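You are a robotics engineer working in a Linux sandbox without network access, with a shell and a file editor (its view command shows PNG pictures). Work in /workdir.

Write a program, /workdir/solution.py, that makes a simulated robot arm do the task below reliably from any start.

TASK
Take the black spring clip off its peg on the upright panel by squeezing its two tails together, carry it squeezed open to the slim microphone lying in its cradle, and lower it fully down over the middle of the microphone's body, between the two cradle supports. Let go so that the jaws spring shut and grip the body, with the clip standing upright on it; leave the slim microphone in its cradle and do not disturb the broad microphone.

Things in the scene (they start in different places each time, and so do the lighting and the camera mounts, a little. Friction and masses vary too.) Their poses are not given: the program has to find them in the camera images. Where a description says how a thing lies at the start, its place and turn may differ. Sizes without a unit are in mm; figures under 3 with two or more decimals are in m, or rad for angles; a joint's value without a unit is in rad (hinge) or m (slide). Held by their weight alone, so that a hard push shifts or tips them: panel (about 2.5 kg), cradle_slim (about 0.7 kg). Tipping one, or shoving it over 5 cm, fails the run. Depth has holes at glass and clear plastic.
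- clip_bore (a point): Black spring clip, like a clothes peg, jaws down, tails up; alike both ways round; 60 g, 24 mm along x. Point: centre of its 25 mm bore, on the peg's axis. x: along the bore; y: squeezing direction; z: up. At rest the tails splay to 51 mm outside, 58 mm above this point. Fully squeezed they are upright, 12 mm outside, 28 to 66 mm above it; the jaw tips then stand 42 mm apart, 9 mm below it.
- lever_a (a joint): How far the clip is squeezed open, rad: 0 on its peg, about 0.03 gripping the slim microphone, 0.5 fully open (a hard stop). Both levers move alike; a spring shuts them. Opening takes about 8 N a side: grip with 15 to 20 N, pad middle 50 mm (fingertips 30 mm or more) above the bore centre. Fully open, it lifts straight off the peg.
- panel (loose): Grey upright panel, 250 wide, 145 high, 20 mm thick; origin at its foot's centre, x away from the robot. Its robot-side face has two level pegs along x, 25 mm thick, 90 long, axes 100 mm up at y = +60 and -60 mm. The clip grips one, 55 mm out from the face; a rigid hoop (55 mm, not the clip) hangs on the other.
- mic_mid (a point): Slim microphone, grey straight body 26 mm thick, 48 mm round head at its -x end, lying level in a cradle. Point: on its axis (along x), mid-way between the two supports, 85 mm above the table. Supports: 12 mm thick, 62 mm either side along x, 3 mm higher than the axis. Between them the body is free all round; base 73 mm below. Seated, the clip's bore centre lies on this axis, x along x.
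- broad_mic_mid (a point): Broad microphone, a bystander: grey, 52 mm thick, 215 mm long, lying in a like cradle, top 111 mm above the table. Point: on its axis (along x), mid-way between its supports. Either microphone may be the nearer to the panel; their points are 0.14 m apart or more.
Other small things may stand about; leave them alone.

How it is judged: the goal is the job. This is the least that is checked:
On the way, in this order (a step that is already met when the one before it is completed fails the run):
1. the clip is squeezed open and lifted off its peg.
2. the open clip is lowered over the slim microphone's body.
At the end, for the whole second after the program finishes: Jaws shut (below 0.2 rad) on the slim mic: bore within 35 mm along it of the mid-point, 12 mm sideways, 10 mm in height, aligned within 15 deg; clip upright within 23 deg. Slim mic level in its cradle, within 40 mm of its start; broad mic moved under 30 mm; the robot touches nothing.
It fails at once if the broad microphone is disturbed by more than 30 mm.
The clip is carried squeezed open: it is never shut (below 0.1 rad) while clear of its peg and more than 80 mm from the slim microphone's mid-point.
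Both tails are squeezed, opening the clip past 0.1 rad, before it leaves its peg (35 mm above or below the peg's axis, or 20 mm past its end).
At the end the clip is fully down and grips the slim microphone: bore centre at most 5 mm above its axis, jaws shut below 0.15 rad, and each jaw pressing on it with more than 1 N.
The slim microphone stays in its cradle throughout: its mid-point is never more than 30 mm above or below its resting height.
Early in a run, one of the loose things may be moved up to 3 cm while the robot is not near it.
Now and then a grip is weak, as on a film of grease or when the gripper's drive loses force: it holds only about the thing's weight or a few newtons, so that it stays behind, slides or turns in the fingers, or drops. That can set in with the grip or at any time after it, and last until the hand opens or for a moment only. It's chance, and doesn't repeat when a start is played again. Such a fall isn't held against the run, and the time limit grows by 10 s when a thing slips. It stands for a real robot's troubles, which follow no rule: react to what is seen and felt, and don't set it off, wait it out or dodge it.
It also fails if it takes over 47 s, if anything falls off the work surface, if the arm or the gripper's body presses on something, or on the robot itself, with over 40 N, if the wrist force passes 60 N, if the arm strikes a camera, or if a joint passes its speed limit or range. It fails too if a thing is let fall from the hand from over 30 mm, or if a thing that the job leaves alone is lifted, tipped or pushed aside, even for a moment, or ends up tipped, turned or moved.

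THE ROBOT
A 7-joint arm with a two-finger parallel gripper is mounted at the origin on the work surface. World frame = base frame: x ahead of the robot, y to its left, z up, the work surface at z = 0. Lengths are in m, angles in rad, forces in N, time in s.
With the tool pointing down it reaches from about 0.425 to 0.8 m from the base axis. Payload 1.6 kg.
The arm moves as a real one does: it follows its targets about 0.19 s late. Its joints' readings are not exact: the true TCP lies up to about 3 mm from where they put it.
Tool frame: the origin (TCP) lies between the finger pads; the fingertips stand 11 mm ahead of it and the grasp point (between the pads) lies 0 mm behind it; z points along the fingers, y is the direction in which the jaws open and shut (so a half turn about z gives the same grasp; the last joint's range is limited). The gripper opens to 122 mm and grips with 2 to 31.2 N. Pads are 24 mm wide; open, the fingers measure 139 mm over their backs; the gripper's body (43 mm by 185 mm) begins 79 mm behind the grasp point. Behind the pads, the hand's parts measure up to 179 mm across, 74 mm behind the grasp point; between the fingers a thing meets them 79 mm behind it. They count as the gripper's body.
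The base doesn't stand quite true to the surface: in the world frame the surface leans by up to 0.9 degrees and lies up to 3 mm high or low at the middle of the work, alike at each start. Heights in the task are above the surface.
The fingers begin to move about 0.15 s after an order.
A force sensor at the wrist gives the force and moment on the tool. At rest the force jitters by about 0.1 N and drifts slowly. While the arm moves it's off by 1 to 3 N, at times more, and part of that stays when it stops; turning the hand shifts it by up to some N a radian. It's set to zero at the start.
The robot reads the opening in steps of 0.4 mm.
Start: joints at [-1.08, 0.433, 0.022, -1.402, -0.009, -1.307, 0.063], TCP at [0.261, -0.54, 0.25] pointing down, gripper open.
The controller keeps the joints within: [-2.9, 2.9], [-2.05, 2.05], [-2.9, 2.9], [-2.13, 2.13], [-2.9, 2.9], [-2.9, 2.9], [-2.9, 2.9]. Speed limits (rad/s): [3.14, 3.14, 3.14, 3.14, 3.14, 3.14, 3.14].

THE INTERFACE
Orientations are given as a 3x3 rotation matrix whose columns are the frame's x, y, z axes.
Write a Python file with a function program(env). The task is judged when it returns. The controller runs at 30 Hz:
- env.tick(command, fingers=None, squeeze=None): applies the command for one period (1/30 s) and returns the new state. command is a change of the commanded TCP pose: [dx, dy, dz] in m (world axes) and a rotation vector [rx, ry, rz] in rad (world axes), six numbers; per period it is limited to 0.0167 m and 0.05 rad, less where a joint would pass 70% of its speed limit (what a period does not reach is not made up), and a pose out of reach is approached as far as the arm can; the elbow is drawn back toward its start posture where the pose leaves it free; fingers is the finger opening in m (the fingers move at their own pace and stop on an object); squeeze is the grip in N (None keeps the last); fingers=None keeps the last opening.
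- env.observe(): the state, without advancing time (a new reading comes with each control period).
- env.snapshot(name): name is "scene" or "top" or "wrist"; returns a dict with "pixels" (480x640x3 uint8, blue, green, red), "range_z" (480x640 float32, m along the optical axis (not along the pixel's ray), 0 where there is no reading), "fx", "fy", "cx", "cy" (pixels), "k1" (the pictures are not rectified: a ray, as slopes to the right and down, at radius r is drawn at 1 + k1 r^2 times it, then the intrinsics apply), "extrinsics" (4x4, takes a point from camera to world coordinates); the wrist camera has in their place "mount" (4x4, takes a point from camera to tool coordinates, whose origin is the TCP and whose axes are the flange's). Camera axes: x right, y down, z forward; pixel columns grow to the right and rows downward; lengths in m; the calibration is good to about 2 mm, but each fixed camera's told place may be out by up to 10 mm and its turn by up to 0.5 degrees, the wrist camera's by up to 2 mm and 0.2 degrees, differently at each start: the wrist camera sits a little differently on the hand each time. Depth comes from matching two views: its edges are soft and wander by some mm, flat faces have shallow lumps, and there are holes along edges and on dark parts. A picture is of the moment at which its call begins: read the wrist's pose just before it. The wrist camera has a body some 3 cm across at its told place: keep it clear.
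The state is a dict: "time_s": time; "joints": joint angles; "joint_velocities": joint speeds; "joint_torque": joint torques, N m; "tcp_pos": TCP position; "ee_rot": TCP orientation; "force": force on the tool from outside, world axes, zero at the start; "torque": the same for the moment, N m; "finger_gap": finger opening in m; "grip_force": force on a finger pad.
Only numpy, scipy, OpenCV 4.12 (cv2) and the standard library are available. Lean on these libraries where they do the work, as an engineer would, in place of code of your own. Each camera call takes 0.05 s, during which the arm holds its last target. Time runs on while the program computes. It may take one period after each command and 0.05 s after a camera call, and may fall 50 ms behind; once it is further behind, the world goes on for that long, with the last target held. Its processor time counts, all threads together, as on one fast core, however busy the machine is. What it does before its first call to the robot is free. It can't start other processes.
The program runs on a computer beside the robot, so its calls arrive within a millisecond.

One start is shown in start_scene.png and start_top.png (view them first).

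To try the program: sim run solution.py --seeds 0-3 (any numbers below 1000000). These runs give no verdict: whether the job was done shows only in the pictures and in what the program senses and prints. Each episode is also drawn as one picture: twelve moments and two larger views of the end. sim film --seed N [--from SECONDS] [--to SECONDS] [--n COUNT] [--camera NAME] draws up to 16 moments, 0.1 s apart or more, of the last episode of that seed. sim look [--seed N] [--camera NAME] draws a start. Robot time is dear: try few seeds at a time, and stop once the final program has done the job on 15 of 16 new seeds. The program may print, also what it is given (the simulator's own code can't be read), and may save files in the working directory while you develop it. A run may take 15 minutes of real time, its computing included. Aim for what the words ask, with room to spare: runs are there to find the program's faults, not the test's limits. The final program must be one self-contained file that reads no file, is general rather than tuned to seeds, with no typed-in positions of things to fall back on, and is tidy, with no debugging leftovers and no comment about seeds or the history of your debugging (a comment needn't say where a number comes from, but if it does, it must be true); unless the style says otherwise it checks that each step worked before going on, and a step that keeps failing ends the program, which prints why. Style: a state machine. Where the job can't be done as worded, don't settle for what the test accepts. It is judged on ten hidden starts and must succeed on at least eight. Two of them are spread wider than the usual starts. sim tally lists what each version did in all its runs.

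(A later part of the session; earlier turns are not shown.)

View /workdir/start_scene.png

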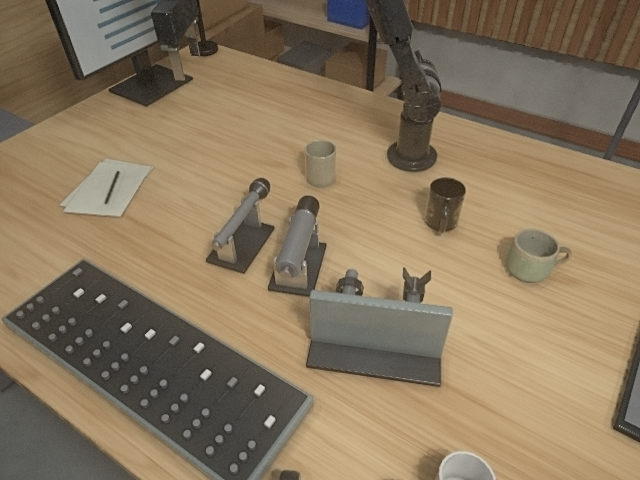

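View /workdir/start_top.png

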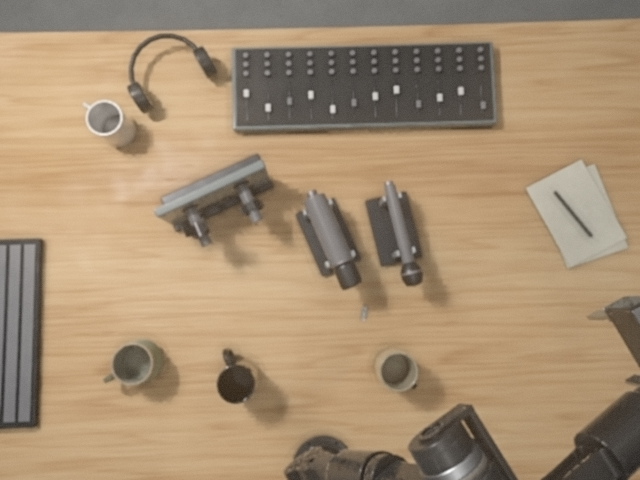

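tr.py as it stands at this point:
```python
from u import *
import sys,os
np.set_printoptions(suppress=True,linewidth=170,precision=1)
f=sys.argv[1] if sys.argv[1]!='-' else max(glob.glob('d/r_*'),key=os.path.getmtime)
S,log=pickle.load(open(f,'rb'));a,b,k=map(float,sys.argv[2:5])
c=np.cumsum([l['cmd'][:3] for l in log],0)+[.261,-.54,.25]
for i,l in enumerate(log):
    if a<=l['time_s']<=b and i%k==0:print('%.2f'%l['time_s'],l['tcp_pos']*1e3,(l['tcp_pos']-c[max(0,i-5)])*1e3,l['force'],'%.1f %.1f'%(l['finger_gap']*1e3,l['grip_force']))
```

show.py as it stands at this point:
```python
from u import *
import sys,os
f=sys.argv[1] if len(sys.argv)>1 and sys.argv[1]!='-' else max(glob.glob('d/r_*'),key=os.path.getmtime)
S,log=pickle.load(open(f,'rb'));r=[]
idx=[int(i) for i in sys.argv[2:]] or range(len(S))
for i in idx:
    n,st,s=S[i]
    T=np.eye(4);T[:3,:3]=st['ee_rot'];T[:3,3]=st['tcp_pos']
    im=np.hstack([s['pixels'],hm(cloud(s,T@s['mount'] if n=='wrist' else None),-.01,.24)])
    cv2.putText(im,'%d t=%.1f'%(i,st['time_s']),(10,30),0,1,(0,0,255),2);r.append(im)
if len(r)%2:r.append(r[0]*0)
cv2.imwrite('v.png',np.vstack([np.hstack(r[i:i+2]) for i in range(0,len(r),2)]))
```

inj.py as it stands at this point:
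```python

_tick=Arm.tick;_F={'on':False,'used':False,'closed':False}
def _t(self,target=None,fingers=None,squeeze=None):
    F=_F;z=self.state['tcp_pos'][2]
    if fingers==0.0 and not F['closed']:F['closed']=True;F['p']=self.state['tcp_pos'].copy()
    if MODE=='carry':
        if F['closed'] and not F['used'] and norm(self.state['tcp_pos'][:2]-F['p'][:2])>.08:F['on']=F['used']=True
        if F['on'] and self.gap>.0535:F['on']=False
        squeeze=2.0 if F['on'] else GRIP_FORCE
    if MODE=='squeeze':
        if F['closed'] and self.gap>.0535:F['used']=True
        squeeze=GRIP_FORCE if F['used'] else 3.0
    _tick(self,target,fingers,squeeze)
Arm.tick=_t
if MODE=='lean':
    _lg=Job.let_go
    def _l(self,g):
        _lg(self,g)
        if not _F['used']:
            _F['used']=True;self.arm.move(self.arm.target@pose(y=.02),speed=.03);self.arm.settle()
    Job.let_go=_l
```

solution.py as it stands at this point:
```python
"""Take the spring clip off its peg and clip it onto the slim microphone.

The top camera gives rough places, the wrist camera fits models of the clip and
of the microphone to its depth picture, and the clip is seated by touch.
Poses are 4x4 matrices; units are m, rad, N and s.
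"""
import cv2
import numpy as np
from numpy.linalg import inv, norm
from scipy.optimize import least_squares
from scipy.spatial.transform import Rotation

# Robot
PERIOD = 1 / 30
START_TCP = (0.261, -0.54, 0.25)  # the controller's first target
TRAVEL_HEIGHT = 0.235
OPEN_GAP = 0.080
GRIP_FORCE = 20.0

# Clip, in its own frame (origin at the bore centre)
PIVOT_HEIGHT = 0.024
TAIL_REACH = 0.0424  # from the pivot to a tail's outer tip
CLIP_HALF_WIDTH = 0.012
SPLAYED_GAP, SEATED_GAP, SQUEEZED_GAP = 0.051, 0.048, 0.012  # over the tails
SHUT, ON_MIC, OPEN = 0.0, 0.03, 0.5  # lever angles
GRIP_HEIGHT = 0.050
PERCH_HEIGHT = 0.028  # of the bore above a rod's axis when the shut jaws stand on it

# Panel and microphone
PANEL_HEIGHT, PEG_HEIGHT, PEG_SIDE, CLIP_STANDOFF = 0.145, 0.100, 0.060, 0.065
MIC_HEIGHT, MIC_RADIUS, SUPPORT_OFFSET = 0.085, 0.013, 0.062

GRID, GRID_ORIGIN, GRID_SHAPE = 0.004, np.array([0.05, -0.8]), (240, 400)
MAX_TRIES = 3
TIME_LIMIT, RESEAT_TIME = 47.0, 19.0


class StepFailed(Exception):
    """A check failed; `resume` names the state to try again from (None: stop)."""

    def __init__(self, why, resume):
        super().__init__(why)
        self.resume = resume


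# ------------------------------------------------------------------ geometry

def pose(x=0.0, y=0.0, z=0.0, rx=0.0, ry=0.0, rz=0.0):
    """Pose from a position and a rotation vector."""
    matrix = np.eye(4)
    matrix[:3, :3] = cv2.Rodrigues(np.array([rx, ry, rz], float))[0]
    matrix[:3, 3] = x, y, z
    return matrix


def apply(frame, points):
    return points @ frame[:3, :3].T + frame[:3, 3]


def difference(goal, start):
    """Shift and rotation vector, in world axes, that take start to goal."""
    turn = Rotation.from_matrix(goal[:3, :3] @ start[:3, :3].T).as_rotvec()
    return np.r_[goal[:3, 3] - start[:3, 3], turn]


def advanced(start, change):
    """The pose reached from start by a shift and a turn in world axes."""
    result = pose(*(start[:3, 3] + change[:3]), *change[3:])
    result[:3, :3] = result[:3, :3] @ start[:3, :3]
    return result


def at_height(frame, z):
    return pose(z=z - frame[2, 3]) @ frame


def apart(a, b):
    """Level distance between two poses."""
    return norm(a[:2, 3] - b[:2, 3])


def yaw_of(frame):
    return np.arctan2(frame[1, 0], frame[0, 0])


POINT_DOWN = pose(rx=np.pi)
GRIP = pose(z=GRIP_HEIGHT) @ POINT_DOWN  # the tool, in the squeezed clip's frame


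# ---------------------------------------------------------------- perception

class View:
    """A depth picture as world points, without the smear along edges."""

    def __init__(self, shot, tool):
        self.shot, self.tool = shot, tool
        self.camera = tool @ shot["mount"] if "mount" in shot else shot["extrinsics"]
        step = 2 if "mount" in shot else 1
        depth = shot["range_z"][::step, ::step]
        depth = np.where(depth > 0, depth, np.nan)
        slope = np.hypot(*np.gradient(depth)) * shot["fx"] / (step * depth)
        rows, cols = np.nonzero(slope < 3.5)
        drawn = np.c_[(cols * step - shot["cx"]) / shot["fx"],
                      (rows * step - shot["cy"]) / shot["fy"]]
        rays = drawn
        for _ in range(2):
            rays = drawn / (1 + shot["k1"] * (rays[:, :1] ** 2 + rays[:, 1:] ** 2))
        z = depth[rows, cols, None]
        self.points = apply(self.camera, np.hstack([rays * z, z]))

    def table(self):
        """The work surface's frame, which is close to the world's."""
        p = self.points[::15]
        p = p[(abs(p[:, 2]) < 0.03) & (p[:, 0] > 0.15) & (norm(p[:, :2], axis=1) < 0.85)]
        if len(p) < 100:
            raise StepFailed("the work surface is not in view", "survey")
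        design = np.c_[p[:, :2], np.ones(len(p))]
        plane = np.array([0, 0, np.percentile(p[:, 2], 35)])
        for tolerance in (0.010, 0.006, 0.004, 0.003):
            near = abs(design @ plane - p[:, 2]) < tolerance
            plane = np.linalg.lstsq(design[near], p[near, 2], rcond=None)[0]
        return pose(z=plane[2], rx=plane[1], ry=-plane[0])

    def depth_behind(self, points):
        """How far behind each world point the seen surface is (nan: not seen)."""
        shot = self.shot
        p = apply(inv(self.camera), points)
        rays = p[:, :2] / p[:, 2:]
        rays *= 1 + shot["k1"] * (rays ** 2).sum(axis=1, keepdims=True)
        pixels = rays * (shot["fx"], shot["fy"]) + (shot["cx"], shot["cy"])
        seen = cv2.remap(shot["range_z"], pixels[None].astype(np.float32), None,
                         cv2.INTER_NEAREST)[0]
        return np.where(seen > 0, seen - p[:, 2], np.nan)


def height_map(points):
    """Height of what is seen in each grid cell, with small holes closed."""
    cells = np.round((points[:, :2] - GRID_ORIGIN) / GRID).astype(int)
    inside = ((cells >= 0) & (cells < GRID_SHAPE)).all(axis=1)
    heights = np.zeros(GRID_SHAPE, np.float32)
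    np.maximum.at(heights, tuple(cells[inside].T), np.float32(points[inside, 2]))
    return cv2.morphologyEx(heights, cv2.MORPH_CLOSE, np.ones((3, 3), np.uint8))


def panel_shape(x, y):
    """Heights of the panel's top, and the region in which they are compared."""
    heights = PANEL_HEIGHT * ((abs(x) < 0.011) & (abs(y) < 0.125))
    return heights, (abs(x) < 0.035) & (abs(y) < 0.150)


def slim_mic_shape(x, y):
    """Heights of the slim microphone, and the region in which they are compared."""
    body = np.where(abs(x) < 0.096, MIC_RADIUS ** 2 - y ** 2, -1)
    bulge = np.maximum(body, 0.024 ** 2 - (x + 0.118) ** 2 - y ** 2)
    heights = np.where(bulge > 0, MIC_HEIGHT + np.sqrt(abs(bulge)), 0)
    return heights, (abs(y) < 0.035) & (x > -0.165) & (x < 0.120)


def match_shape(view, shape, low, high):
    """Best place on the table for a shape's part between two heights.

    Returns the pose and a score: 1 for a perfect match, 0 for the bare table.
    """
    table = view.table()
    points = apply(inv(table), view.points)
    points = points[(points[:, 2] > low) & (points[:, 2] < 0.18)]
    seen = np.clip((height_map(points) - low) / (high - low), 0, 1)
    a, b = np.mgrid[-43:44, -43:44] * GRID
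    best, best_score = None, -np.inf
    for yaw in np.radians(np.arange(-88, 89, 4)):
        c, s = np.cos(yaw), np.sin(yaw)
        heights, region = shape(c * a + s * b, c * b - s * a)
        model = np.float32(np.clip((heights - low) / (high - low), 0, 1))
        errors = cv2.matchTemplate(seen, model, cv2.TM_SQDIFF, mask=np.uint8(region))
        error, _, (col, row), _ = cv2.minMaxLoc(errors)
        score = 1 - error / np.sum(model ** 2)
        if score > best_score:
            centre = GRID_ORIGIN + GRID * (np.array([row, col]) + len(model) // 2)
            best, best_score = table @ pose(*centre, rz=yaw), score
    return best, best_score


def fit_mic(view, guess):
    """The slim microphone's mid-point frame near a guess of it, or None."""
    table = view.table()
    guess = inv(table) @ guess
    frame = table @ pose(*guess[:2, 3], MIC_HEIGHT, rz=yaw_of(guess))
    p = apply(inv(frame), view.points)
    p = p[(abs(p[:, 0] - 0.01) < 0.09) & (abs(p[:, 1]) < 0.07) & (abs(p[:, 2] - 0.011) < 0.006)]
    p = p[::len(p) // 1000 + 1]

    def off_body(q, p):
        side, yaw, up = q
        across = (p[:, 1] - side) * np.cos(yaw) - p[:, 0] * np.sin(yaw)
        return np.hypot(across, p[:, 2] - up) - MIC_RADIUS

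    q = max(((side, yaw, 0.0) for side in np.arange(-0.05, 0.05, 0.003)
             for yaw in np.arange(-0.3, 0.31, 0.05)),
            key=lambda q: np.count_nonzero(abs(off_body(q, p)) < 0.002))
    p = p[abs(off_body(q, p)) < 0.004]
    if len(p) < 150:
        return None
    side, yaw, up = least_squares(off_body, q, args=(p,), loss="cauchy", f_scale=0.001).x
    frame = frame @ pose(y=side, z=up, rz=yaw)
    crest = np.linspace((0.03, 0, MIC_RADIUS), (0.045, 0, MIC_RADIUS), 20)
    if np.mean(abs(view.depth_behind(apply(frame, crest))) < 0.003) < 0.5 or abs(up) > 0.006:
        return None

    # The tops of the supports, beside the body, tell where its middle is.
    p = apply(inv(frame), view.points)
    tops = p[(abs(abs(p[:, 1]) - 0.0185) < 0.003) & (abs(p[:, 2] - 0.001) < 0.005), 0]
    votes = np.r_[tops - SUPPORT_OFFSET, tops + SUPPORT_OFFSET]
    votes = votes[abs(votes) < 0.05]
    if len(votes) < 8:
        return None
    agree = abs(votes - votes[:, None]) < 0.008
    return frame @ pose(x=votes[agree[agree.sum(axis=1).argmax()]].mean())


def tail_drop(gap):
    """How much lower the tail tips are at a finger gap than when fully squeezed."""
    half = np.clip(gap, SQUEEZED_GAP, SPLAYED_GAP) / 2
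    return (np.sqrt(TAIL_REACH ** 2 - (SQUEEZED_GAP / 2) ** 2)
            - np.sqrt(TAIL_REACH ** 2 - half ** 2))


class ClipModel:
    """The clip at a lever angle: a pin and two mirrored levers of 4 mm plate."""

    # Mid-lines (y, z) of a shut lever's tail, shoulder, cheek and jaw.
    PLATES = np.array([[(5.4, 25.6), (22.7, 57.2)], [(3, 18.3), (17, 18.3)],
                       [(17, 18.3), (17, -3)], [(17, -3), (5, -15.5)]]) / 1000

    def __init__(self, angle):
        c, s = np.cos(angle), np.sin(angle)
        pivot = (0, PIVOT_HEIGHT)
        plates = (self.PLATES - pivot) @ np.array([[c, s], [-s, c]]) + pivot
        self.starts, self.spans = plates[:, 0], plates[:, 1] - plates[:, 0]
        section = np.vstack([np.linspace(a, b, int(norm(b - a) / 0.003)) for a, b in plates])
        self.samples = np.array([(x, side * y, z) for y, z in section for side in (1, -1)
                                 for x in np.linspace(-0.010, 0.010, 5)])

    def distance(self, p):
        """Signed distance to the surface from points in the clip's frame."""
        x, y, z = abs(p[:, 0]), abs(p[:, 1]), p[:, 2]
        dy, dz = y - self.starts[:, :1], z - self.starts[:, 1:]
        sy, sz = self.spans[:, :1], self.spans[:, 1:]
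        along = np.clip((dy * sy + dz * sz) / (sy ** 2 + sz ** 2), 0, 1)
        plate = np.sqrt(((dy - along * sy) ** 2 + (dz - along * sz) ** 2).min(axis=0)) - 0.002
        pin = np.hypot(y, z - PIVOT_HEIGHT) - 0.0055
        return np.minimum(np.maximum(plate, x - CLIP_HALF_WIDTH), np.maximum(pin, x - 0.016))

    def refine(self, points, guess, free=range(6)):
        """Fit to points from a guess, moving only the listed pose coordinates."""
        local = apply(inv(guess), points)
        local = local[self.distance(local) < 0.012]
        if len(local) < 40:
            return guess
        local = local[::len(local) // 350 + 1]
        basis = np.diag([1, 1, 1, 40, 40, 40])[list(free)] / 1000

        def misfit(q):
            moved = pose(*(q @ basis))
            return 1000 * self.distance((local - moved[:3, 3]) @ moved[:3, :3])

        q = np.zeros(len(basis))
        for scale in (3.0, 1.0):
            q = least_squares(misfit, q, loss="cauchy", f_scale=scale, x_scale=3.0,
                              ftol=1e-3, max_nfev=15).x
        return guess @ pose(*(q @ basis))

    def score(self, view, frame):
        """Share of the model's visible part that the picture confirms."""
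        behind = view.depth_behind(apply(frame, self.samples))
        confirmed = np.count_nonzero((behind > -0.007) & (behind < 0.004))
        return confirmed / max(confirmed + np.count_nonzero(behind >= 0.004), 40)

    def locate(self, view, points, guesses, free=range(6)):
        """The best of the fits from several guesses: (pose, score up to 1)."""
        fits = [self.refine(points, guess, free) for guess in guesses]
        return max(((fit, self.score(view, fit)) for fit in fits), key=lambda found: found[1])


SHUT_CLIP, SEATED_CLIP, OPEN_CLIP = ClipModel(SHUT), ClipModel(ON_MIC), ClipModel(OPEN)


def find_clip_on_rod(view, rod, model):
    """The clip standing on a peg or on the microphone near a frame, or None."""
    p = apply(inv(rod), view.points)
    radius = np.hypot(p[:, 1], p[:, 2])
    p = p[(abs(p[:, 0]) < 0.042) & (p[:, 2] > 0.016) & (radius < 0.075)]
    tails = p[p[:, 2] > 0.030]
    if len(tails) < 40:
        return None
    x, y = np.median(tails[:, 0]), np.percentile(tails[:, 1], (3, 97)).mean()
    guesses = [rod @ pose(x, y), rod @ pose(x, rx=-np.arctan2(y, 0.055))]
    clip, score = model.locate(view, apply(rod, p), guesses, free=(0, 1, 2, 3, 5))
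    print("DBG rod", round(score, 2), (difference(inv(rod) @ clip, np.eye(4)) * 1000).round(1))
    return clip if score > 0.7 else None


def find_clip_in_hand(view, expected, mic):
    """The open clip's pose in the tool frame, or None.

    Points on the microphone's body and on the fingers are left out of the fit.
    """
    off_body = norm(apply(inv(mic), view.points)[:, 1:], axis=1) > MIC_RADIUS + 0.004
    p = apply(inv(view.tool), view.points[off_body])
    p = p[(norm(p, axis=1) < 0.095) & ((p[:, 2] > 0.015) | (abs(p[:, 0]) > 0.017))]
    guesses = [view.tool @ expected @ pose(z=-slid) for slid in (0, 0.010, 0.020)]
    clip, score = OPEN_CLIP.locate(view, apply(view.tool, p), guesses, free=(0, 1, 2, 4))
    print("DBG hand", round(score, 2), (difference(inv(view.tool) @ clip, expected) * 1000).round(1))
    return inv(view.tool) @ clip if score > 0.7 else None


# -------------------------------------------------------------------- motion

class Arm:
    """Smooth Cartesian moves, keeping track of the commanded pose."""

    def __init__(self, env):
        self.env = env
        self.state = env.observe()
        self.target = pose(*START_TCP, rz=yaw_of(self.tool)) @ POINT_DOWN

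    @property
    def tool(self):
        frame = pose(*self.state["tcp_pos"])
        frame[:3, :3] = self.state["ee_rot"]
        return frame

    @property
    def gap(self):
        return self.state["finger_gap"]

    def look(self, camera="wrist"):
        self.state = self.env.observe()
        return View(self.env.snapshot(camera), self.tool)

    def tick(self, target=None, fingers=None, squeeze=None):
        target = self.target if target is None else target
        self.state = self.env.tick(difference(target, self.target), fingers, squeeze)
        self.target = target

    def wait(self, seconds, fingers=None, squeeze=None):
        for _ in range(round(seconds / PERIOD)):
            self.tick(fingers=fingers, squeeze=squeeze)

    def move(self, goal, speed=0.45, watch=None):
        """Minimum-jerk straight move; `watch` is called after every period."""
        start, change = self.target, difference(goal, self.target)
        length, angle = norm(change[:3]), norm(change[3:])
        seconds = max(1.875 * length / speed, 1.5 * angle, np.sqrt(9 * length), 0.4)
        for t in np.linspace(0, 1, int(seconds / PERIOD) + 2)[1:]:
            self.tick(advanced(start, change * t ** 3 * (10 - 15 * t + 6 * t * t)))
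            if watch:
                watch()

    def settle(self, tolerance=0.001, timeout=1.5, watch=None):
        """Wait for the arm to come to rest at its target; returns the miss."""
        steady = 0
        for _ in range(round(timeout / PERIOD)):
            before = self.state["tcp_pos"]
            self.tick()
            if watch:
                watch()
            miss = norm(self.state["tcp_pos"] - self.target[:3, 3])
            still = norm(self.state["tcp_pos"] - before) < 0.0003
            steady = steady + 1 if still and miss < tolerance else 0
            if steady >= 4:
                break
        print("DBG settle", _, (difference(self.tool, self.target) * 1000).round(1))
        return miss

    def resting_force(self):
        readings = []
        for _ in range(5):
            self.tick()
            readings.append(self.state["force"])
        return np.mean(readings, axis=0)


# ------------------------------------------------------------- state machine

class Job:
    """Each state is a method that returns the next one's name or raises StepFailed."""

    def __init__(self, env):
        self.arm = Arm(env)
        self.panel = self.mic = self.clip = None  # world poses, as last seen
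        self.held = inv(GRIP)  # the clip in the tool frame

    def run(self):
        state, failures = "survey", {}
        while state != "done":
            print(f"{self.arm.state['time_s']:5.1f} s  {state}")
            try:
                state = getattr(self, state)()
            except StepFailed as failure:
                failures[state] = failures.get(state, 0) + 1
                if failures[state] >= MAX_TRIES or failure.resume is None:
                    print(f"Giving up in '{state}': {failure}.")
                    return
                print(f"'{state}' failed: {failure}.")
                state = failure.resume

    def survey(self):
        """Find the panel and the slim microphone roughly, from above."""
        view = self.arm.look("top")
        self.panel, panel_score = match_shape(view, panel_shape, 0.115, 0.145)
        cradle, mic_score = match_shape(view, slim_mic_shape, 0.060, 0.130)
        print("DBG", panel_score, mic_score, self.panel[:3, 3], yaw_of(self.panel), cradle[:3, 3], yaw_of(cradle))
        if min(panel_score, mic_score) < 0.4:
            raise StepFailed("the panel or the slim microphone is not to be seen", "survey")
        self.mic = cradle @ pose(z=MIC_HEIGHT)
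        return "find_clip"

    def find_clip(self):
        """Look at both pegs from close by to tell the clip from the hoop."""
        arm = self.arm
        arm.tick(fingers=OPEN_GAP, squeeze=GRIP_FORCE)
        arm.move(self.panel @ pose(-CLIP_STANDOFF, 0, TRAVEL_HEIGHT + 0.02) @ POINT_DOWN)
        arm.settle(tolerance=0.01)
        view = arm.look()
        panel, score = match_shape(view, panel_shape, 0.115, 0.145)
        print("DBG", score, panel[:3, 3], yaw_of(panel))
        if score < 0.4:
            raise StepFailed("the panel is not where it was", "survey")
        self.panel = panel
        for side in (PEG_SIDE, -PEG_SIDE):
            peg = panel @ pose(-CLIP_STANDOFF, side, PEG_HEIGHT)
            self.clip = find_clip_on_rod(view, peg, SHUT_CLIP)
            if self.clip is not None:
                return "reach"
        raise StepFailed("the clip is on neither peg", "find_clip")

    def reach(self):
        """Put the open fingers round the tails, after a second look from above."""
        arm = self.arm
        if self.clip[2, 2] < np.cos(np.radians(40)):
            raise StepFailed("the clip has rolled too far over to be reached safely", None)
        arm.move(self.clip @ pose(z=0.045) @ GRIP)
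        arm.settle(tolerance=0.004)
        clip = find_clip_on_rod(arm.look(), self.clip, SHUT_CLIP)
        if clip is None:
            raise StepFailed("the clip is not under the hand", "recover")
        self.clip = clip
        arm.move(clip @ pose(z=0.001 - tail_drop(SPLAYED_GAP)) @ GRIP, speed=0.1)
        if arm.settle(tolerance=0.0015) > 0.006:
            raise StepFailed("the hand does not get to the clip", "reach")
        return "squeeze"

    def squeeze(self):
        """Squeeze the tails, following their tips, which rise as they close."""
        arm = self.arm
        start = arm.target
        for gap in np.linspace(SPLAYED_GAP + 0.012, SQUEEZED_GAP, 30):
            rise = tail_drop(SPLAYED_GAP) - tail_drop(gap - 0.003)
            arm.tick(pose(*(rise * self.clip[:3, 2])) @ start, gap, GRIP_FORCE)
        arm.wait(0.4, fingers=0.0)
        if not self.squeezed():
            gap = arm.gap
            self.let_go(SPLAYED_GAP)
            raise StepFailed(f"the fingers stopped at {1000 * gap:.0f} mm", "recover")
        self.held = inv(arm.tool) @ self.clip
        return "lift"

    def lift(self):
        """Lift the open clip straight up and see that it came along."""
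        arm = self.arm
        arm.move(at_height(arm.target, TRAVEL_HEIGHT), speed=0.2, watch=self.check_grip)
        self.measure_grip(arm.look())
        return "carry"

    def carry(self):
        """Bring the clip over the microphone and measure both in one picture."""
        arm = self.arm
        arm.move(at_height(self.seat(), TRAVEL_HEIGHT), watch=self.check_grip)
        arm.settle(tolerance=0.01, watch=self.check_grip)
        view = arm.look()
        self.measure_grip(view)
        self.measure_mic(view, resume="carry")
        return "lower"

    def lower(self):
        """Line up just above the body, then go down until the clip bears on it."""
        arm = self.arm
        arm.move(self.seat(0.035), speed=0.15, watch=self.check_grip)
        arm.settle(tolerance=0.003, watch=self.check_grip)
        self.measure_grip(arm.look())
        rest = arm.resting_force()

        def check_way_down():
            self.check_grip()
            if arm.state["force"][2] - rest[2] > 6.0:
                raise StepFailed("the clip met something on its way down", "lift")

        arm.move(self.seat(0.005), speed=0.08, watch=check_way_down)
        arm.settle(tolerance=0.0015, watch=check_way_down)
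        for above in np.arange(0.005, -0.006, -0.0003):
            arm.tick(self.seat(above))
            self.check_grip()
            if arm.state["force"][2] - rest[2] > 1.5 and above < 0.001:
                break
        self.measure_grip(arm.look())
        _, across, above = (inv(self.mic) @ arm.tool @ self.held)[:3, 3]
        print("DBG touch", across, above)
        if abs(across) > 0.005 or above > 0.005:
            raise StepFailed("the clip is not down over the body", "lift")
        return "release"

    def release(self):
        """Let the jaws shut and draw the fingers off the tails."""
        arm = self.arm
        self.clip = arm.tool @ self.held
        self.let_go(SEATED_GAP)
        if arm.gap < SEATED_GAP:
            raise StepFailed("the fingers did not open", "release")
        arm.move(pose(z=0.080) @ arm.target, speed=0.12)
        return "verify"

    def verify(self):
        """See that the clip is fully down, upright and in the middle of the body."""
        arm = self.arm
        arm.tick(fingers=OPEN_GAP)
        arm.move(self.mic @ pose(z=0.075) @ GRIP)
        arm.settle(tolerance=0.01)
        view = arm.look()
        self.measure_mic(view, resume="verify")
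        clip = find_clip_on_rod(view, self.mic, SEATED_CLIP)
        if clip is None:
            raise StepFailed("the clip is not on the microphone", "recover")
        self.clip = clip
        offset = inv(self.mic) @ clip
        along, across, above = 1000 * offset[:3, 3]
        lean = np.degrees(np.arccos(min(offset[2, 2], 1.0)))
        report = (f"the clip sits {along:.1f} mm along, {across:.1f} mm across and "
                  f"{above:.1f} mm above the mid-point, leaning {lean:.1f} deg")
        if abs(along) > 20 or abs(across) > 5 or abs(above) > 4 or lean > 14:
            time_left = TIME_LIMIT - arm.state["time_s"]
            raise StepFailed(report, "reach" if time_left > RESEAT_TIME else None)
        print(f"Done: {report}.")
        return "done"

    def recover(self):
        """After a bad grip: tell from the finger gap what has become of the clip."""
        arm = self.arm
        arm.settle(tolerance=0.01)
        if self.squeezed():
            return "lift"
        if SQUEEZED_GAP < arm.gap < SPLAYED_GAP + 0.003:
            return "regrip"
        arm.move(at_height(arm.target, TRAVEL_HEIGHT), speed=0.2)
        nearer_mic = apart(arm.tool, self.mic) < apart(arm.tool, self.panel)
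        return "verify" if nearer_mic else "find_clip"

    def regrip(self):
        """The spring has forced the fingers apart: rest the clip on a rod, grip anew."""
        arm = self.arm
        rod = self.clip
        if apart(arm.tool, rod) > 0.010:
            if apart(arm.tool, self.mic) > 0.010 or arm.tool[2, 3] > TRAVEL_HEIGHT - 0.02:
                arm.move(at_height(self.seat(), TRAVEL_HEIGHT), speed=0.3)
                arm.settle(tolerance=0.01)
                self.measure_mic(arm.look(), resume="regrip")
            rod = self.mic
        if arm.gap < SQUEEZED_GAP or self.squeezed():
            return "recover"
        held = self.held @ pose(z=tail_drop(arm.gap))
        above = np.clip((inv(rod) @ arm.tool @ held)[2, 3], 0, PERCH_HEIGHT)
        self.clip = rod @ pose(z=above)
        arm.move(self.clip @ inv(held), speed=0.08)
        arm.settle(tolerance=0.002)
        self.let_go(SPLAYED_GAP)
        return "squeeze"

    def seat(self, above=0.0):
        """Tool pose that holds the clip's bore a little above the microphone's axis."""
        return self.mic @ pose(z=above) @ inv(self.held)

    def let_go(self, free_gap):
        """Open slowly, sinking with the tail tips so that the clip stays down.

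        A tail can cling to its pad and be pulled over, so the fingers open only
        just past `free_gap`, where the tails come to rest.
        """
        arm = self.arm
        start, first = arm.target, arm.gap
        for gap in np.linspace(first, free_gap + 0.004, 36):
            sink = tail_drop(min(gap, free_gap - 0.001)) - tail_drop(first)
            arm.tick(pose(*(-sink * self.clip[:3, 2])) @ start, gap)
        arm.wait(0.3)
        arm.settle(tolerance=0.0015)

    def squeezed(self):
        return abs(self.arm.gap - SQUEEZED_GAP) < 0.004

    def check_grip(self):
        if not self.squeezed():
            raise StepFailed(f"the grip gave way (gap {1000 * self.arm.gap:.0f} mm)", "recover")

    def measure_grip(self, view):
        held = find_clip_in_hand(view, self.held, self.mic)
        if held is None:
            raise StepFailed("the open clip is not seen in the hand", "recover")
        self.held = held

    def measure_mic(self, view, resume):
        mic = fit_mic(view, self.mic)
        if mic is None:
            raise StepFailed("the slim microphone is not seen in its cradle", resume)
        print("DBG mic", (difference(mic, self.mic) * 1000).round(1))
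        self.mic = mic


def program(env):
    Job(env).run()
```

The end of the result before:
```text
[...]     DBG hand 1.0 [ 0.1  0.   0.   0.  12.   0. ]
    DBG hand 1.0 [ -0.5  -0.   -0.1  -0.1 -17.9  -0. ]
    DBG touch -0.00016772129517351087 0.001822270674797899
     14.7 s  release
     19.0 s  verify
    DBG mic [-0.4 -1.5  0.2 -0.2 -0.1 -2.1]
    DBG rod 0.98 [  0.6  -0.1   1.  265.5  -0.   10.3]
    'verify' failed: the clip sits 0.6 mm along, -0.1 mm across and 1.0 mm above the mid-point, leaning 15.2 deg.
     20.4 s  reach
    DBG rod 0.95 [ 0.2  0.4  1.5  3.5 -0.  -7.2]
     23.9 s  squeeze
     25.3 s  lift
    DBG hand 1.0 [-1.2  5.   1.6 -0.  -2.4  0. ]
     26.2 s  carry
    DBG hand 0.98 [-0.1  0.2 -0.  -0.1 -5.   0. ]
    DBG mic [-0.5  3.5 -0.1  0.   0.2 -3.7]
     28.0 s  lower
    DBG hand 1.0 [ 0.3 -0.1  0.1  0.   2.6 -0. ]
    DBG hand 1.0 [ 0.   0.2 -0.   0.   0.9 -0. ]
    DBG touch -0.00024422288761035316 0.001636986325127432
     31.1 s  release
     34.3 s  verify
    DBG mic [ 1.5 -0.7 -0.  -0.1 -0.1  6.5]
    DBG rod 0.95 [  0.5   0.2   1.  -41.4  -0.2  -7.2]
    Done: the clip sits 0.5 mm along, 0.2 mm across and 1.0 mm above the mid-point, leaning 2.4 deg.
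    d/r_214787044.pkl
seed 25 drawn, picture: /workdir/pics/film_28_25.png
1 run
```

```bash
cd /workdir; python3 tr.py d/r_214705211.pkl 10.3 11.7 1; python3 show.py d/r_214787044.pkl 1 7; 
```

View /workdir/v.png

```text
10.30 [469.  279.5 236.2] [-1.4  5.7  1.2] [-3.1  2.4  1. ] 11.7 20.0
10.33 [468.5 276.1 235.9] [-2.2  7.   0.9] [-3.6  3.2  0.1] 11.7 20.0
10.37 [469.1 270.3 235.7] [-1.8  6.4  0.7] [-3.9  3.5  0.2] 11.7 20.0
10.40 [470.  263.1 235.6] [-1.2  5.   0.6] [-2.6  3.2  1. ] 11.7 20.0
10.43 [470.9 255.  235.5] [-0.6  3.4  0.5] [-2.7  4.1  0.1] 11.7 20.0
10.47 [471.8 246.6 235.5] [-0.1  2.3  0.5] [-2.2  3.2  1.4] 11.7 20.0
10.50 [472.4 238.2 235.4] [0.2 1.8 0.4] [-2.9  3.2  1.4] 11.7 20.0
10.53 [473.  229.4 235.3] [0.4 1.5 0.3] [-2.6  2.6  1.1] 11.7 20.0
10.57 [473.6 220.1 235.3] [0.6 1.3 0.3] [-1.7  2.9  1.3] 11.7 20.0
10.60 [474.3 210.1 235.2] [0.8 1.1 0.2] [-1.6  2.7  0.2] 11.7 20.0
10.63 [475.  199.6 235.3] [1.1 1.  0.3] [-2.3  4.  -0.6] 31.2 1.8
10.67 [475.7 188.6 235.3] [1.2 0.9 0.3] [-3.3  2.2  1.5] 48.1 1.6
10.70 [476.4 177.2 235.4] [1.4 1.  0.4] [-3.  2.  2.] 56.4 1.8
10.73 [477.  165.6 235.7] [1.5 1.4 0.7] [-2.3  2.5  0.6] 43.6 4.8
10.77 [477.3 154.4 235.9] [1.2 2.6 0.9] [-3.7  3.  -0.1] 30.8 5.2
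10.80 [477.9 142.9 235.9] [1.2 4.  0.9] [-2.6  1.3 -0.9] 17.7 6.0
10.83 [479.  133.4 236.3] [ 2.2 -5.5  1.3] [-2.1 -3.8  0.1] 11.7 20.0
10.87 [479.3 132.2 236.3] [ 2.6 -6.7  1.3] [-1.8  0.1  0.7] 11.7 20.0
10.90 [478.7 133.9 236.1] [ 2.  -5.   1.1] [-2.1  0.8  0.9] 11.7 20.0
10.93 [477.2 138.6 235.4] [ 0.4 -0.3  0.4] [-3.   4.1  0.4] 11.7 20.0
10.97 [476.6 140.6 234.8] [-0.1  1.6 -0.2] [-2.   0.9  0.2] 11.7 20.0
11.00 [475.8 143.5 234.6] [-0.9  4.6 -0.4] [-3.2  3.7  0.7] 11.7 20.0
11.03 [475.3 145.1 234.7] [-1.5  6.2 -0.3] [-3.3  3.6  1.1] 11.7 20.0
11.07 [475.5 144.5 234.7] [-1.2  5.6 -0.3] [-3.2  3.2  0.7] 11.7 20.0
11.10 [476.2 142.5 234.6] [-0.6  3.6 -0.4] [-2.7  1.5  0.3] 11.7 20.0
11.13 [476.4 141.  234.6] [-0.3  2.1 -0.4] [-3.1  1.8  0.6] 11.7 20.0
11.17 [476.8 139.3 234.5] [ 0.1  0.4 -0.5] [-2.3  1.7  1.1] 11.7 20.0
11.20 [477.2 137.8 234.4] [ 0.4 -1.1 -0.6] [-2.7  2.1  0.9] 11.7 20.0
11.23 [477.5 136.5 234.4] [ 0.8 -2.4 -0.6] [-2.4  1.5  1.1] 11.7 20.0
11.27 [477.4 136.7 234.5] [ 0.6 -2.2 -0.5] [-2.9  2.1  1.3] 11.7 20.0
11.30 [477.2 137.6 234.4] [ 0.5 -1.3 -0.6] [-2.4  2.4  1.4] 11.7 20.0
11.33 [477.3 138.5 234.4] [ 0.5 -0.4 -0.6] [-3.   2.5  1.2] 11.7 20.0
11.37 [477.1 139.1 234.4] [ 0.4  0.2 -0.6] [-2.7  2.6  0.8] 11.7 20.0
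11.40 [477.  139.6 234.5] [ 0.3  0.6 -0.5] [-2.6  2.3  1. ] 11.7 20.0
11.43 [476.9 139.9 234.4] [ 0.1  1.  -0.6] [-2.4  2.6  0.9] 11.7 20.0
11.47 [476.8 140.1 234.4] [ 0.1  1.1 -0.6] [-2.5  2.3  0.7] 11.7 20.0
11.50 [476.8 140.  234.5] [ 0.1  1.1 -0.5] [-2.6  2.1  1. ] 11.7 20.0
11.53 [476.9 139.9 234.6] [ 0.2  1.  -0.4] [-2.5  2.1  1.1] 11.7 20.0
11.57 [476.9 139.8 234.6] [ 0.2  0.9 -0.4] [-2.5  2.   1. ] 11.7 20.0
11.60 [477.  139.7 234.5] [ 0.2  0.8 -0.5] [-2.5  1.9  1.1] 11.7 20.0
11.63 [476.8 139.6 234.5] [ 0.1  0.7 -0.5] [-2.7  2.   0.9] 11.7 20.0
11.67 [476.8 139.5 234.4] [ 0.   0.5 -0.6] [-2.6  2.1  0.9] 11.7 20.0
11.70 [476.8 139.5 234.4] [ 0.   0.5 -0.6] [-2.6  2.2  0.9] 11.7 20.0
```

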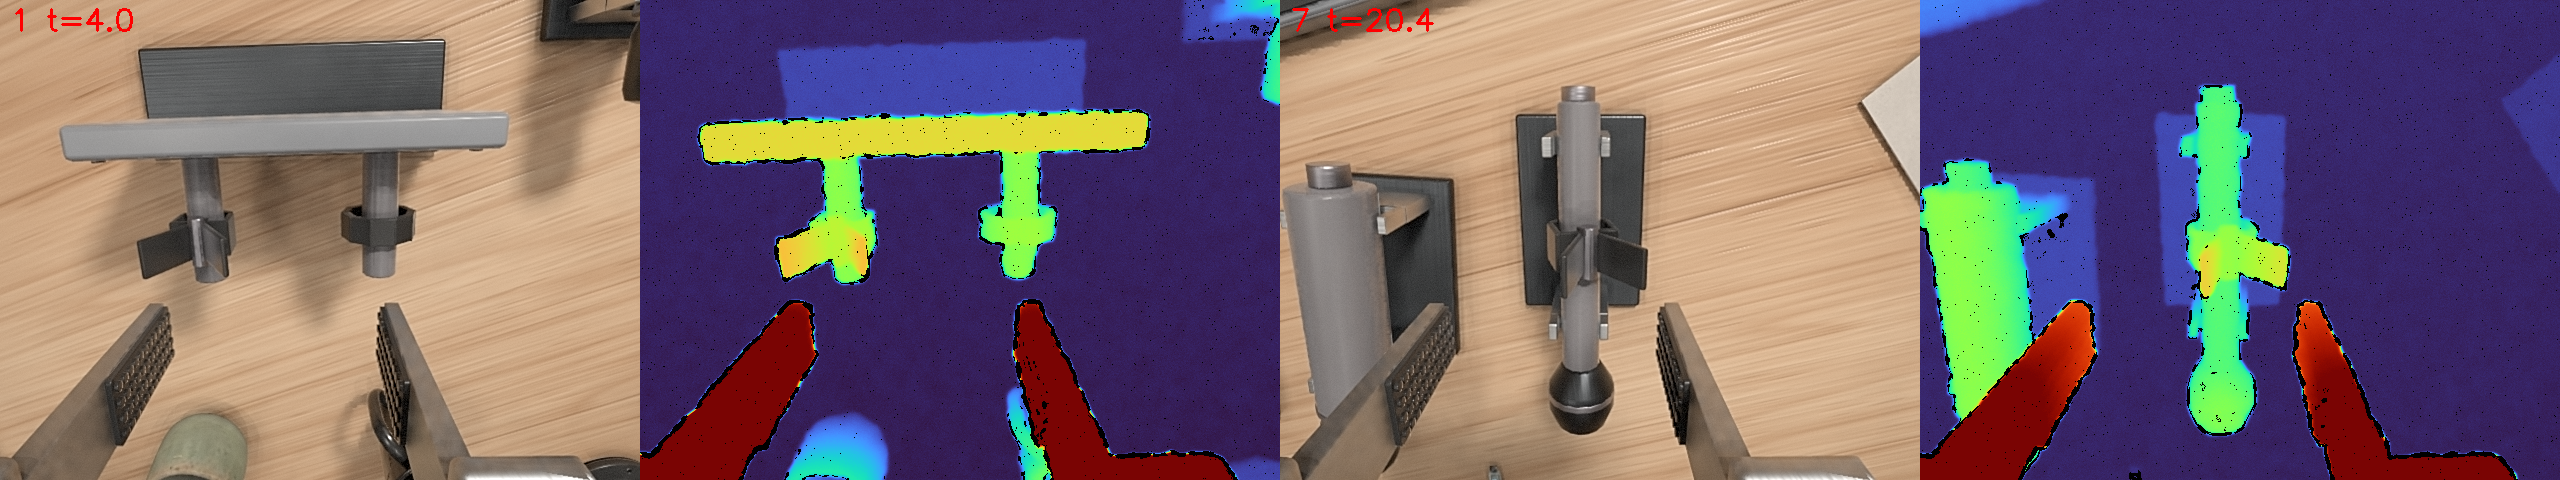

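```bash
cd /workdir; python3 - <<'E'
s=open('solution.py').read()
def rep(a,b,n=1):
    global s
    assert s.count(a)==n,(a,s.count(a));s=s.replace(a,b)
s=''.join(l for l in s.splitlines(True) if 'DBG' not in l)
rep('score > 0.7','score > MIN_CLIP_SCORE',2)
rep('if min(panel_score, mic_score) < 0.4:','if panel_score < MIN_PANEL_SCORE or mic_score < MIN_MIC_SCORE:')
rep('if score < 0.4:','if score < MIN_PANEL_SCORE:')
rep('\nGRID, GRID_ORIGIN','\n# Perception\nGRID, GRID_ORIGIN')
rep('MAX_TRIES = 3\n','MIN_PANEL_SCORE, MIN_MIC_SCORE, MIN_CLIP_SCORE = 0.25, 0.4, 0.6\n\n# Retries\nMAX_TRIES = 3\n')
rep('''rz=yaw_of(self.tool)) @ POINT_DOWN
''','''rz=yaw_of(self.tool)) @ POINT_DOWN
        self.step = np.zeros(6)
''')
rep('''        self.state = self.env.tick(difference(target, self.target), fingers, squeeze)
''','''        self.step = difference(target, self.target)
        self.state = self.env.tick(self.step, fingers=fingers, squeeze=squeeze)
''')
rep('''    def settle(self''','''    def brake(self):
        """Let an interrupted move's level speed die away instead of stopping dead."""
        level_step = self.step * (1, 1, 0, 0, 0, 0)
        for share in np.linspace(0.9, 0, 10):
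            self.tick(advanced(self.target, share * level_step))

    def settle(self''')
rep('''mm", "recover")
        self.held''','''mm", "withdraw")
        self.held''')
rep('"the clip is not under the hand", "recover"','"the clip is not under the hand", "withdraw"')
rep('"the clip is not on the microphone", "recover"','"the clip is not on the microphone", "verify"')
rep('''        arm = self.arm
        arm.settle(tolerance=0.01)
        if self.squeezed():
            return "lift"
        if SQUEEZED_GAP < arm.gap < SPLAYED_GAP + 0.003:
            return "regrip"
        arm.move(''','''        arm = self.arm
        arm.brake()
        arm.settle(tolerance=0.01)
        if self.squeezed():
            return "lift"
        return "regrip" if arm.gap > SQUEEZED_GAP else "withdraw"

    def withdraw(self):
        """Raise the empty hand and look for the clip on the nearest rod."""
        arm = self.arm
        arm.move(''')
rep('''        self.let_go(SPLAYED_GAP)
        return "squeeze"''','''        self.let_go(max(arm.gap, SPLAYED_GAP))
        return "squeeze"''')
rep('''Poses are 4x4''','''A "rod" is anything the clip can sit on: a peg or the microphone's body.
Poses are 4x4''')
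open('solution.py','w').write(s)
t=open('inj.py').read()
t=t.replace("if F['on'] and self.gap>.0535:","if F['on'] and fingers is not None and fingers>self.gap+.001 and self.state['grip_force']<.2:")
open('inj.py','w').write(t)
E
(cat solution.py; echo "MODE='carry'"; cat inj.py rec.py) > inj_carry.py; sim run inj_carry.py --seeds 26-26; sim run solution.py --seeds 100-102
```

```text
seed 26: ran (24.72 s, 0.62 s of it while the program computed)
  peaks (forces smoothed over 0.04 s; joint_speed as a share of its limit): {'wrist_N': 10.62, 'joint_speed': 0.26}
  printed:
      0.0 s  survey
      0.0 s  find_clip
      4.3 s  reach
      7.8 s  squeeze
      9.2 s  lift
     10.1 s  carry
    'carry' failed: the grip gave way (gap 31 mm).
     11.0 s  recover
     12.0 s  regrip
     17.1 s  squeeze
    'squeeze' failed: the fingers stopped at 0 mm.
     20.1 s  withdraw
     21.0 s  verify
    'verify' failed: the clip is not on the microphone.
     21.9 s  verify
    'verify' failed: the clip is not on the microphone.
     22.6 s  verify
    Giving up in 'verify': the clip is not on the microphone.
    d/r_214844002.pkl
seed 26 drawn, picture: /workdir/pics/film_29_26.png
1 run
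seed 100: ran (20.86 s, 0.62 s of it while the program computed)
  peaks (forces smoothed over 0.04 s; joint_speed as a share of its limit): {'wrist_N': 10.4, 'joint_speed': 0.37}
  printed:
      0.0 s  survey
      0.0 s  find_clip
      4.1 s  reach
      7.9 s  squeeze
      9.3 s  lift
     10.2 s  carry
     12.8 s  lower
     15.7 s  release
     18.8 s  verify
    Done: the clip sits -0.4 mm along, -0.2 mm across and 1.1 mm above the mid-point, leaning 0.6 deg.
seed 101: ran (20.49 s, 0.62 s of it while the program computed)
  peaks (forces smoothed over 0.04 s; joint_speed as a share of its limit): {'wrist_N': 12.52, 'joint_speed': 0.33}
  printed:
      0.0 s  survey
      0.0 s  find_clip
      4.2 s  reach
      8.2 s  squeeze
      9.6 s  lift
     10.5 s  carry
     12.4 s  lower
     15.4 s  release
     18.5 s  verify
    Done: the clip sits 1.3 mm along, 0.4 mm across and 0.9 mm above the mid-point, leaning 8.1 deg.
seed 102: ran (22.13 s, 0.63 s of it while the program computed)
  peaks (forces smoothed over 0.04 s; joint_speed as a share of its limit): {'wrist_N': 11.57, 'joint_speed': 0.31}
  printed:
      0.0 s  survey
      0.0 s  find_clip
      4.4 s  reach
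      8.4 s  squeeze
      9.8 s  lift
     10.7 s  carry
     14.0 s  lower
     17.1 s  release
     20.1 s  verify
    Done: the clip sits -0.7 mm along, 0.1 mm across and 0.8 mm above the mid-point, leaning 0.4 deg.
seed 100 drawn, picture: /workdir/pics/film_32_100.png
seed 101 drawn, picture: /workdir/pics/film_32_101.png
seed 102 drawn, picture: /workdir/pics/film_32_102.png
3 run
```

```bash
cd /workdir; python3 tr.py d/r_214844002.pkl 10.9 18.4 4; sim film --seed 26 --from 13.2 --to 17.7 --n 16 --camera wrist; cp $(ls -t pics/part* | head -1) v.png
```

View /workdir/v.png

```text
10.99 [488.4 117.1 238.9] [-3.6  6.3  3.9] [-0.5  0.2  0.5] 31.2 1.8
11.12 [503.8  84.6 239.1] [-3.5  7.1  4.1] [ 0.4 -0.2  0.2] 59.0 2.0
11.26 [516.4  53.1 239.2] [-3.1  1.9  4.2] [-0.3 -0.9  0.4] 59.0 2.0
11.39 [522.8  37.4 238.9] [-3.   0.1  3.9] [-0.2 -1.2  0.6] 59.0 2.0
11.53 [525.3  38.3 236.7] [-1.6  3.3  1.7] [ 0.1 -0.2  1. ] 59.0 2.0
11.66 [526.2  37.8 235.5] [-0.7  2.8  0.5] [-0.1 -0.1  1.2] 59.0 2.0
11.79 [526.7  36.6 234.8] [-0.2  1.6 -0.2] [-0.1  0.1  1. ] 59.0 2.0
11.93 [527.1  35.7 234.6] [ 0.2  0.7 -0.4] [-0.2 -0.   1. ] 59.0 2.0
12.06 [527.4  35.2 234.6] [ 0.5  0.2 -0.4] [-0.3 -0.2  0.6] 59.0 2.0
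12.19 [527.8  34.2 234.5] [ 0.7 -0.3 -0.5] [-0.3  0.3  0.7] 59.0 2.0
12.32 [530.9  29.7 234.4] [ 0.7  1.9 -0.6] [-0.4  0.4  0.6] 59.0 2.0
12.46 [534.4  18.  234.5] [-0.2 -0.3 -0.5] [-0.2  0.1  0.8] 59.0 2.0
12.59 [535.5   9.9 234.6] [-0.4 -5.6 -0.4] [-0.5 -1.3  1.4] 59.0 2.0
12.72 [536.2  15.7 234.3] [ 0.4  0.3 -0.7] [-0.4 -0.8  1.5] 59.0 2.0
12.86 [536.3  20.  234.3] [ 0.4  4.6 -0.7] [-0.3  0.5  0.7] 59.0 2.0
12.99 [536.5  17.4 234.3] [ 0.6  1.9 -0.7] [ 0.1 -0.   0.9] 59.0 2.0
13.12 [536.5  15.7 234.3] [ 0.6  0.2 -0.7] [ 0.  -0.1  1.1] 59.0 2.0
13.26 [536.7  14.9 234.3] [ 0.8 -0.6 -0.7] [-0.2 -0.   1. ] 59.0 2.0
13.44 [536.8  15.1 234.2] [ 0.9 -0.4 -0.8] [-0.3 -0.   0.9] 59.0 2.0
13.57 [537.   15.3 234.2] [ 1.1 -0.2 -0.8] [-0.1  0.1  1.2] 59.0 2.0
13.71 [537.7  15.5 234.1] [ 1.8  0.1 -0.1] [-0.1 -0.   0.8] 59.0 2.0
13.84 [538.   15.4 232.9] [2.2 0.1 1. ] [-0.1 -0.1  1.1] 59.0 2.0
13.97 [537.1  15.1 229.1] [1.4 0.  1.6] [0.  0.3 1.1] 59.0 2.0
14.11 [536.3  14.6 221.8] [0.9 0.  0.9] [-0.6 -0.   0.9] 59.0 2.0
14.24 [535.9  14.1 212.8] [0.7 0.  0.4] [0.3 0.8 0.7] 59.0 2.0
14.38 [535.6  13.6 202.8] [0.6 0.1 0.1] [ 0.  -0.2  1.5] 59.0 2.0
14.51 [535.2  13.1 192.3] [0.7 0.3 0.1] [-0.6 -0.5  1.1] 59.0 2.0
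14.64 [534.9  12.9 182. ] [0.6 0.7 0.1] [-0.6 -0.1  1.1] 59.0 2.0
14.78 [534.6  12.5 172.6] [0.6 1.  0.3] [-0.1 -0.1  1.2] 59.0 2.0
14.91 [534.3  12.1 164.6] [0.6 1.  0.3] [ 0.2 -0.3  1.1] 59.0 2.0
15.04 [534.1  11.3 158.6] [0.5 0.6 0.3] [-0.  -0.5  0.9] 59.0 2.0
15.18 [533.9  10.6 154.7] [0.5 0.2 0.3] [-0.3  0.1  1.1] 59.0 2.0
15.31 [533.9  10.3 152.6] [ 0.5 -0.   0.1] [-0.3 -0.1  0.8] 59.0 2.0
15.44 [533.8  10.  151.9] [ 0.5 -0.3 -0.1] [-0.1  0.1  1. ] 59.0 2.0
15.57 [533.8   9.8 151.8] [ 0.4 -0.5 -0.3] [-0.2 -0.   1.1] 59.0 2.0
15.71 [533.7   9.5 151.7] [ 0.4 -0.8 -0.4] [-0.2  0.   1. ] 59.0 2.0
15.84 [533.8   9.2 151.7] [ 0.4 -1.1 -0.4] [-0.4  0.1  1.5] 59.8 0.0
15.97 [533.8   9.2 151.7] [ 0.5 -1.1 -0.4] [-0.3  0.1  1.4] 60.2 0.0
16.11 [533.9   9.9 151.6] [ 0.5 -0.4 -0.5] [-0.4 -0.   1.3] 60.5 0.0
16.24 [533.9  10.  151.5] [ 0.6 -0.3 -0.5] [ 0.1 -0.3  1.7] 60.9 0.0
16.38 [533.7  10.2 151.4] [ 0.3 -0.1 -0.7] [-0.1 -0.1  1.5] 61.7 0.0
16.51 [533.7  10.2 151.4] [ 0.4 -0.1 -0.7] [-0.1 -0.1  1.5] 62.0 0.0
16.64 [533.8  10.2 151.4] [ 0.4 -0.1 -0.7] [-0.2  0.   1.6] 62.4 0.0
16.77 [533.8  10.2 151.4] [ 0.5 -0.1 -0.7] [-0.3 -0.   1.6] 62.8 0.0
16.91 [533.8  10.3 151.3] [ 0.5 -0.  -0.7] [-0.2  0.1  1.4] 63.2 0.0
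17.04 [533.9  10.3 151.3] [ 0.5 -0.  -0.8] [-0.2 -0.1  1.6] 63.2 0.0
17.18 [533.8  10.3 151.2] [ 0.4 -0.  -0.9] [-0.  -0.1  1.8] 63.2 0.0
17.31 [533.7  10.3 151.1] [ 0.3 -0.  -1. ] [-0.2 -0.2  1.4] 61.3 0.0
17.44 [533.7  10.2 151.1] [ 0.3 -0.  -1. ] [ 0.1 -0.1  1.6] 54.9 0.0
17.57 [532.4  10.1 151. ] [-1.  -0.2 -3.4] [-0.2  0.1  1.2] 47.8 0.0
17.71 [531.   10.  151.2] [-2.4 -0.3 -5.1] [-0.4  0.   0.9] 41.0 0.0
17.84 [532.2  10.1 154.4] [-1.2 -0.2 -3.4] [-0.2  0.1  0.9] 33.8 0.0
17.98 [533.   10.2 157.1] [-0.3 -0.1 -1.9] [-0.5  0.2  1.1] 26.7 0.0
18.11 [533.5  10.2 158.7] [ 0.1 -0.1 -1.1] [-0.1  0.   1.3] 19.9 0.0
18.24 [533.6  10.2 159.4] [ 0.3 -0.1 -0.8] [-0.1 -0.1  1.4] 12.4 0.0
18.38 [533.7  10.3 159.6] [ 0.3 -0.  -0.6] [-0.3  0.   1.3] 1.1 0.0
picture: /workdir/pics/part_3_26.png
```

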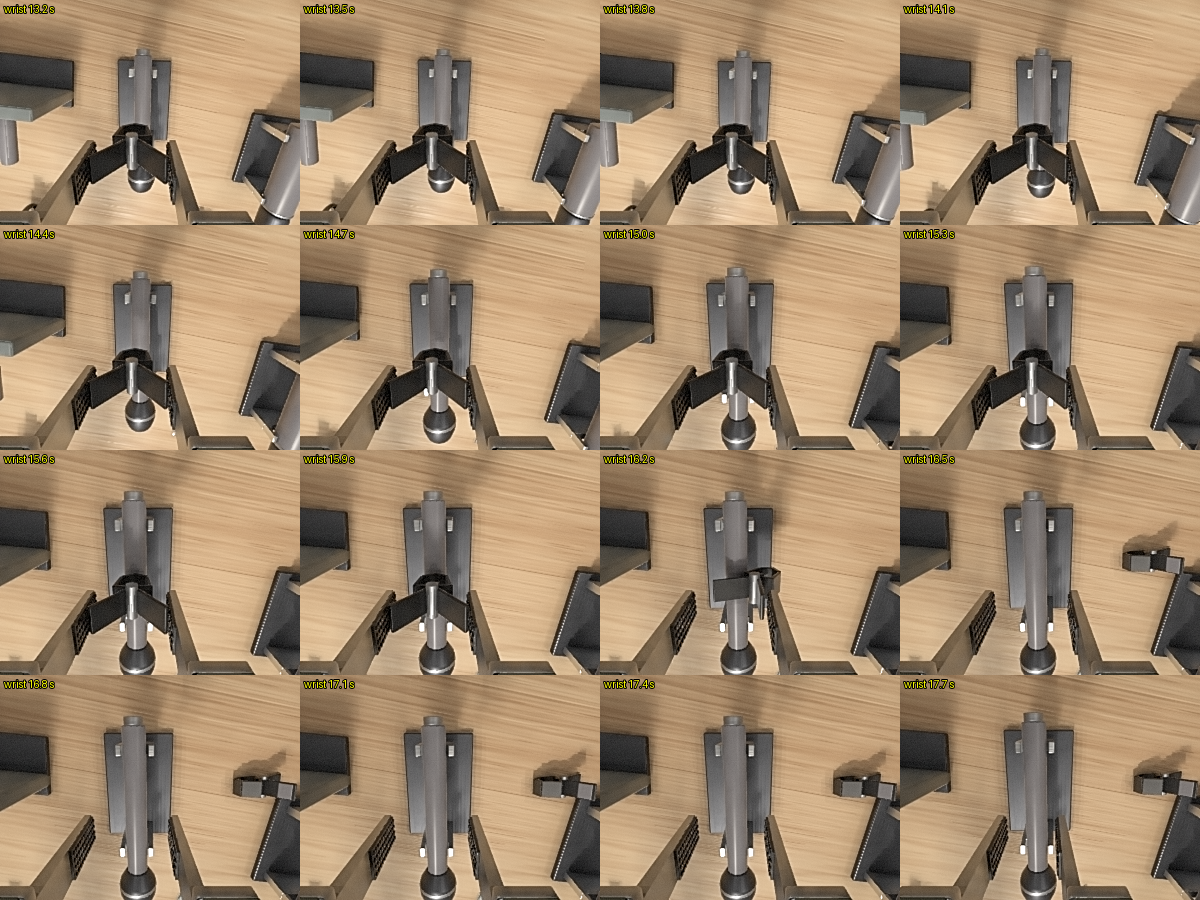

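```bash
cd /workdir; python3 - <<'E'
s=open('solution.py').read()
def rep(a,b,n=1):
    global s
    assert s.count(a)==n,(a,s.count(a));s=s.replace(a,b)
a=s.index('    def regrip(self)');b=s.index('    def seat(self')
s=s[:a]+'''    def regrip(self):
        """The spring has forced the fingers apart: set the clip down and grip anew.

        A clip that has shut round a rod stays there. Any other is stood on the
        panel's flat top, where the barely opened fingers keep it from toppling.
        """
        arm = self.arm
        held = self.held @ pose(z=tail_drop(arm.gap))
        bore = (arm.tool @ held)[:3, 3]
        if any(norm(bore - rod[:3, 3]) < 0.018 for rod in (self.clip, self.mic)):
            self.let_go(SPLAYED_GAP)
            return "withdraw"

        stand = self.panel @ pose(z=PANEL_HEIGHT + JAW_DEPTH)
        arm.move(at_height(arm.target, TRAVEL_HEIGHT), speed=0.1)
        arm.move(at_height(stand @ inv(held), TRAVEL_HEIGHT), speed=0.25)
        arm.move(stand @ pose(z=0.010) @ inv(held), speed=0.08)
        arm.settle(tolerance=0.002)
        if arm.gap < SQUEEZED_GAP or self.squeezed():
            return "recover"
        rest = arm.resting_force()
        for above in np.arange(0.010, -0.006, -0.0003):
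            arm.tick(stand @ pose(z=above) @ inv(held))
            if arm.state["force"][2] - rest[2] > 1.0:
                break
        self.clip = arm.tool @ held
        arm.wait(0.5, fingers=max(arm.gap, EMPTY_GAP) + 0.004)
        return "squeeze"

'''+s[b:]
rep("PERCH_HEIGHT = 0.028  # of the bore above a rod's axis when the shut jaws stand on it\n","JAW_DEPTH = 0.017  # of the shut jaws' tips below the bore centre\n")
rep('SPLAYED_GAP, SEATED_GAP, SQUEEZED_GAP = 0.051, 0.048, 0.012  # over the tails\n','# Width over the tails: jaws empty, on the peg, on the microphone, fully squeezed\nEMPTY_GAP, SPLAYED_GAP, SEATED_GAP, SQUEEZED_GAP = 0.059, 0.051, 0.048, 0.012\n')
rep('np.clip(gap, SQUEEZED_GAP, SPLAYED_GAP)','np.clip(gap, SQUEEZED_GAP, EMPTY_GAP)')
rep('rise = tail_drop(SPLAYED_GAP) - tail_drop(gap - 0.003)','rise = max(tail_drop(SPLAYED_GAP) - tail_drop(gap - 0.003), 0)')
open('solution.py','w').write(s)
E
(cat solution.py; echo "MODE='carry'"; cat inj.py rec.py) > inj_carry.py; sim run inj_carry.py --seeds 26-26
```

```text
seed 26: ran (29.18 s, 0.67 s of it while the program computed)
  peaks (forces smoothed over 0.04 s; joint_speed as a share of its limit): {'wrist_N': 12.16, 'joint_speed': 0.26}
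  printed:
      0.0 s  survey
      0.0 s  find_clip
      4.3 s  reach
      7.8 s  squeeze
      9.2 s  lift
     10.1 s  carry
    'carry' failed: the grip gave way (gap 31 mm).
     11.0 s  recover
     12.0 s  regrip
     17.2 s  squeeze
     18.6 s  lift
     19.1 s  carry
     21.2 s  lower
     24.3 s  release
     27.2 s  verify
    Done: the clip sits -0.2 mm along, 0.2 mm across and 1.2 mm above the mid-point, leaning 0.2 deg.
    d/r_215482509.pkl
seed 26 drawn, picture: /workdir/pics/film_33_26.png
1 run
```

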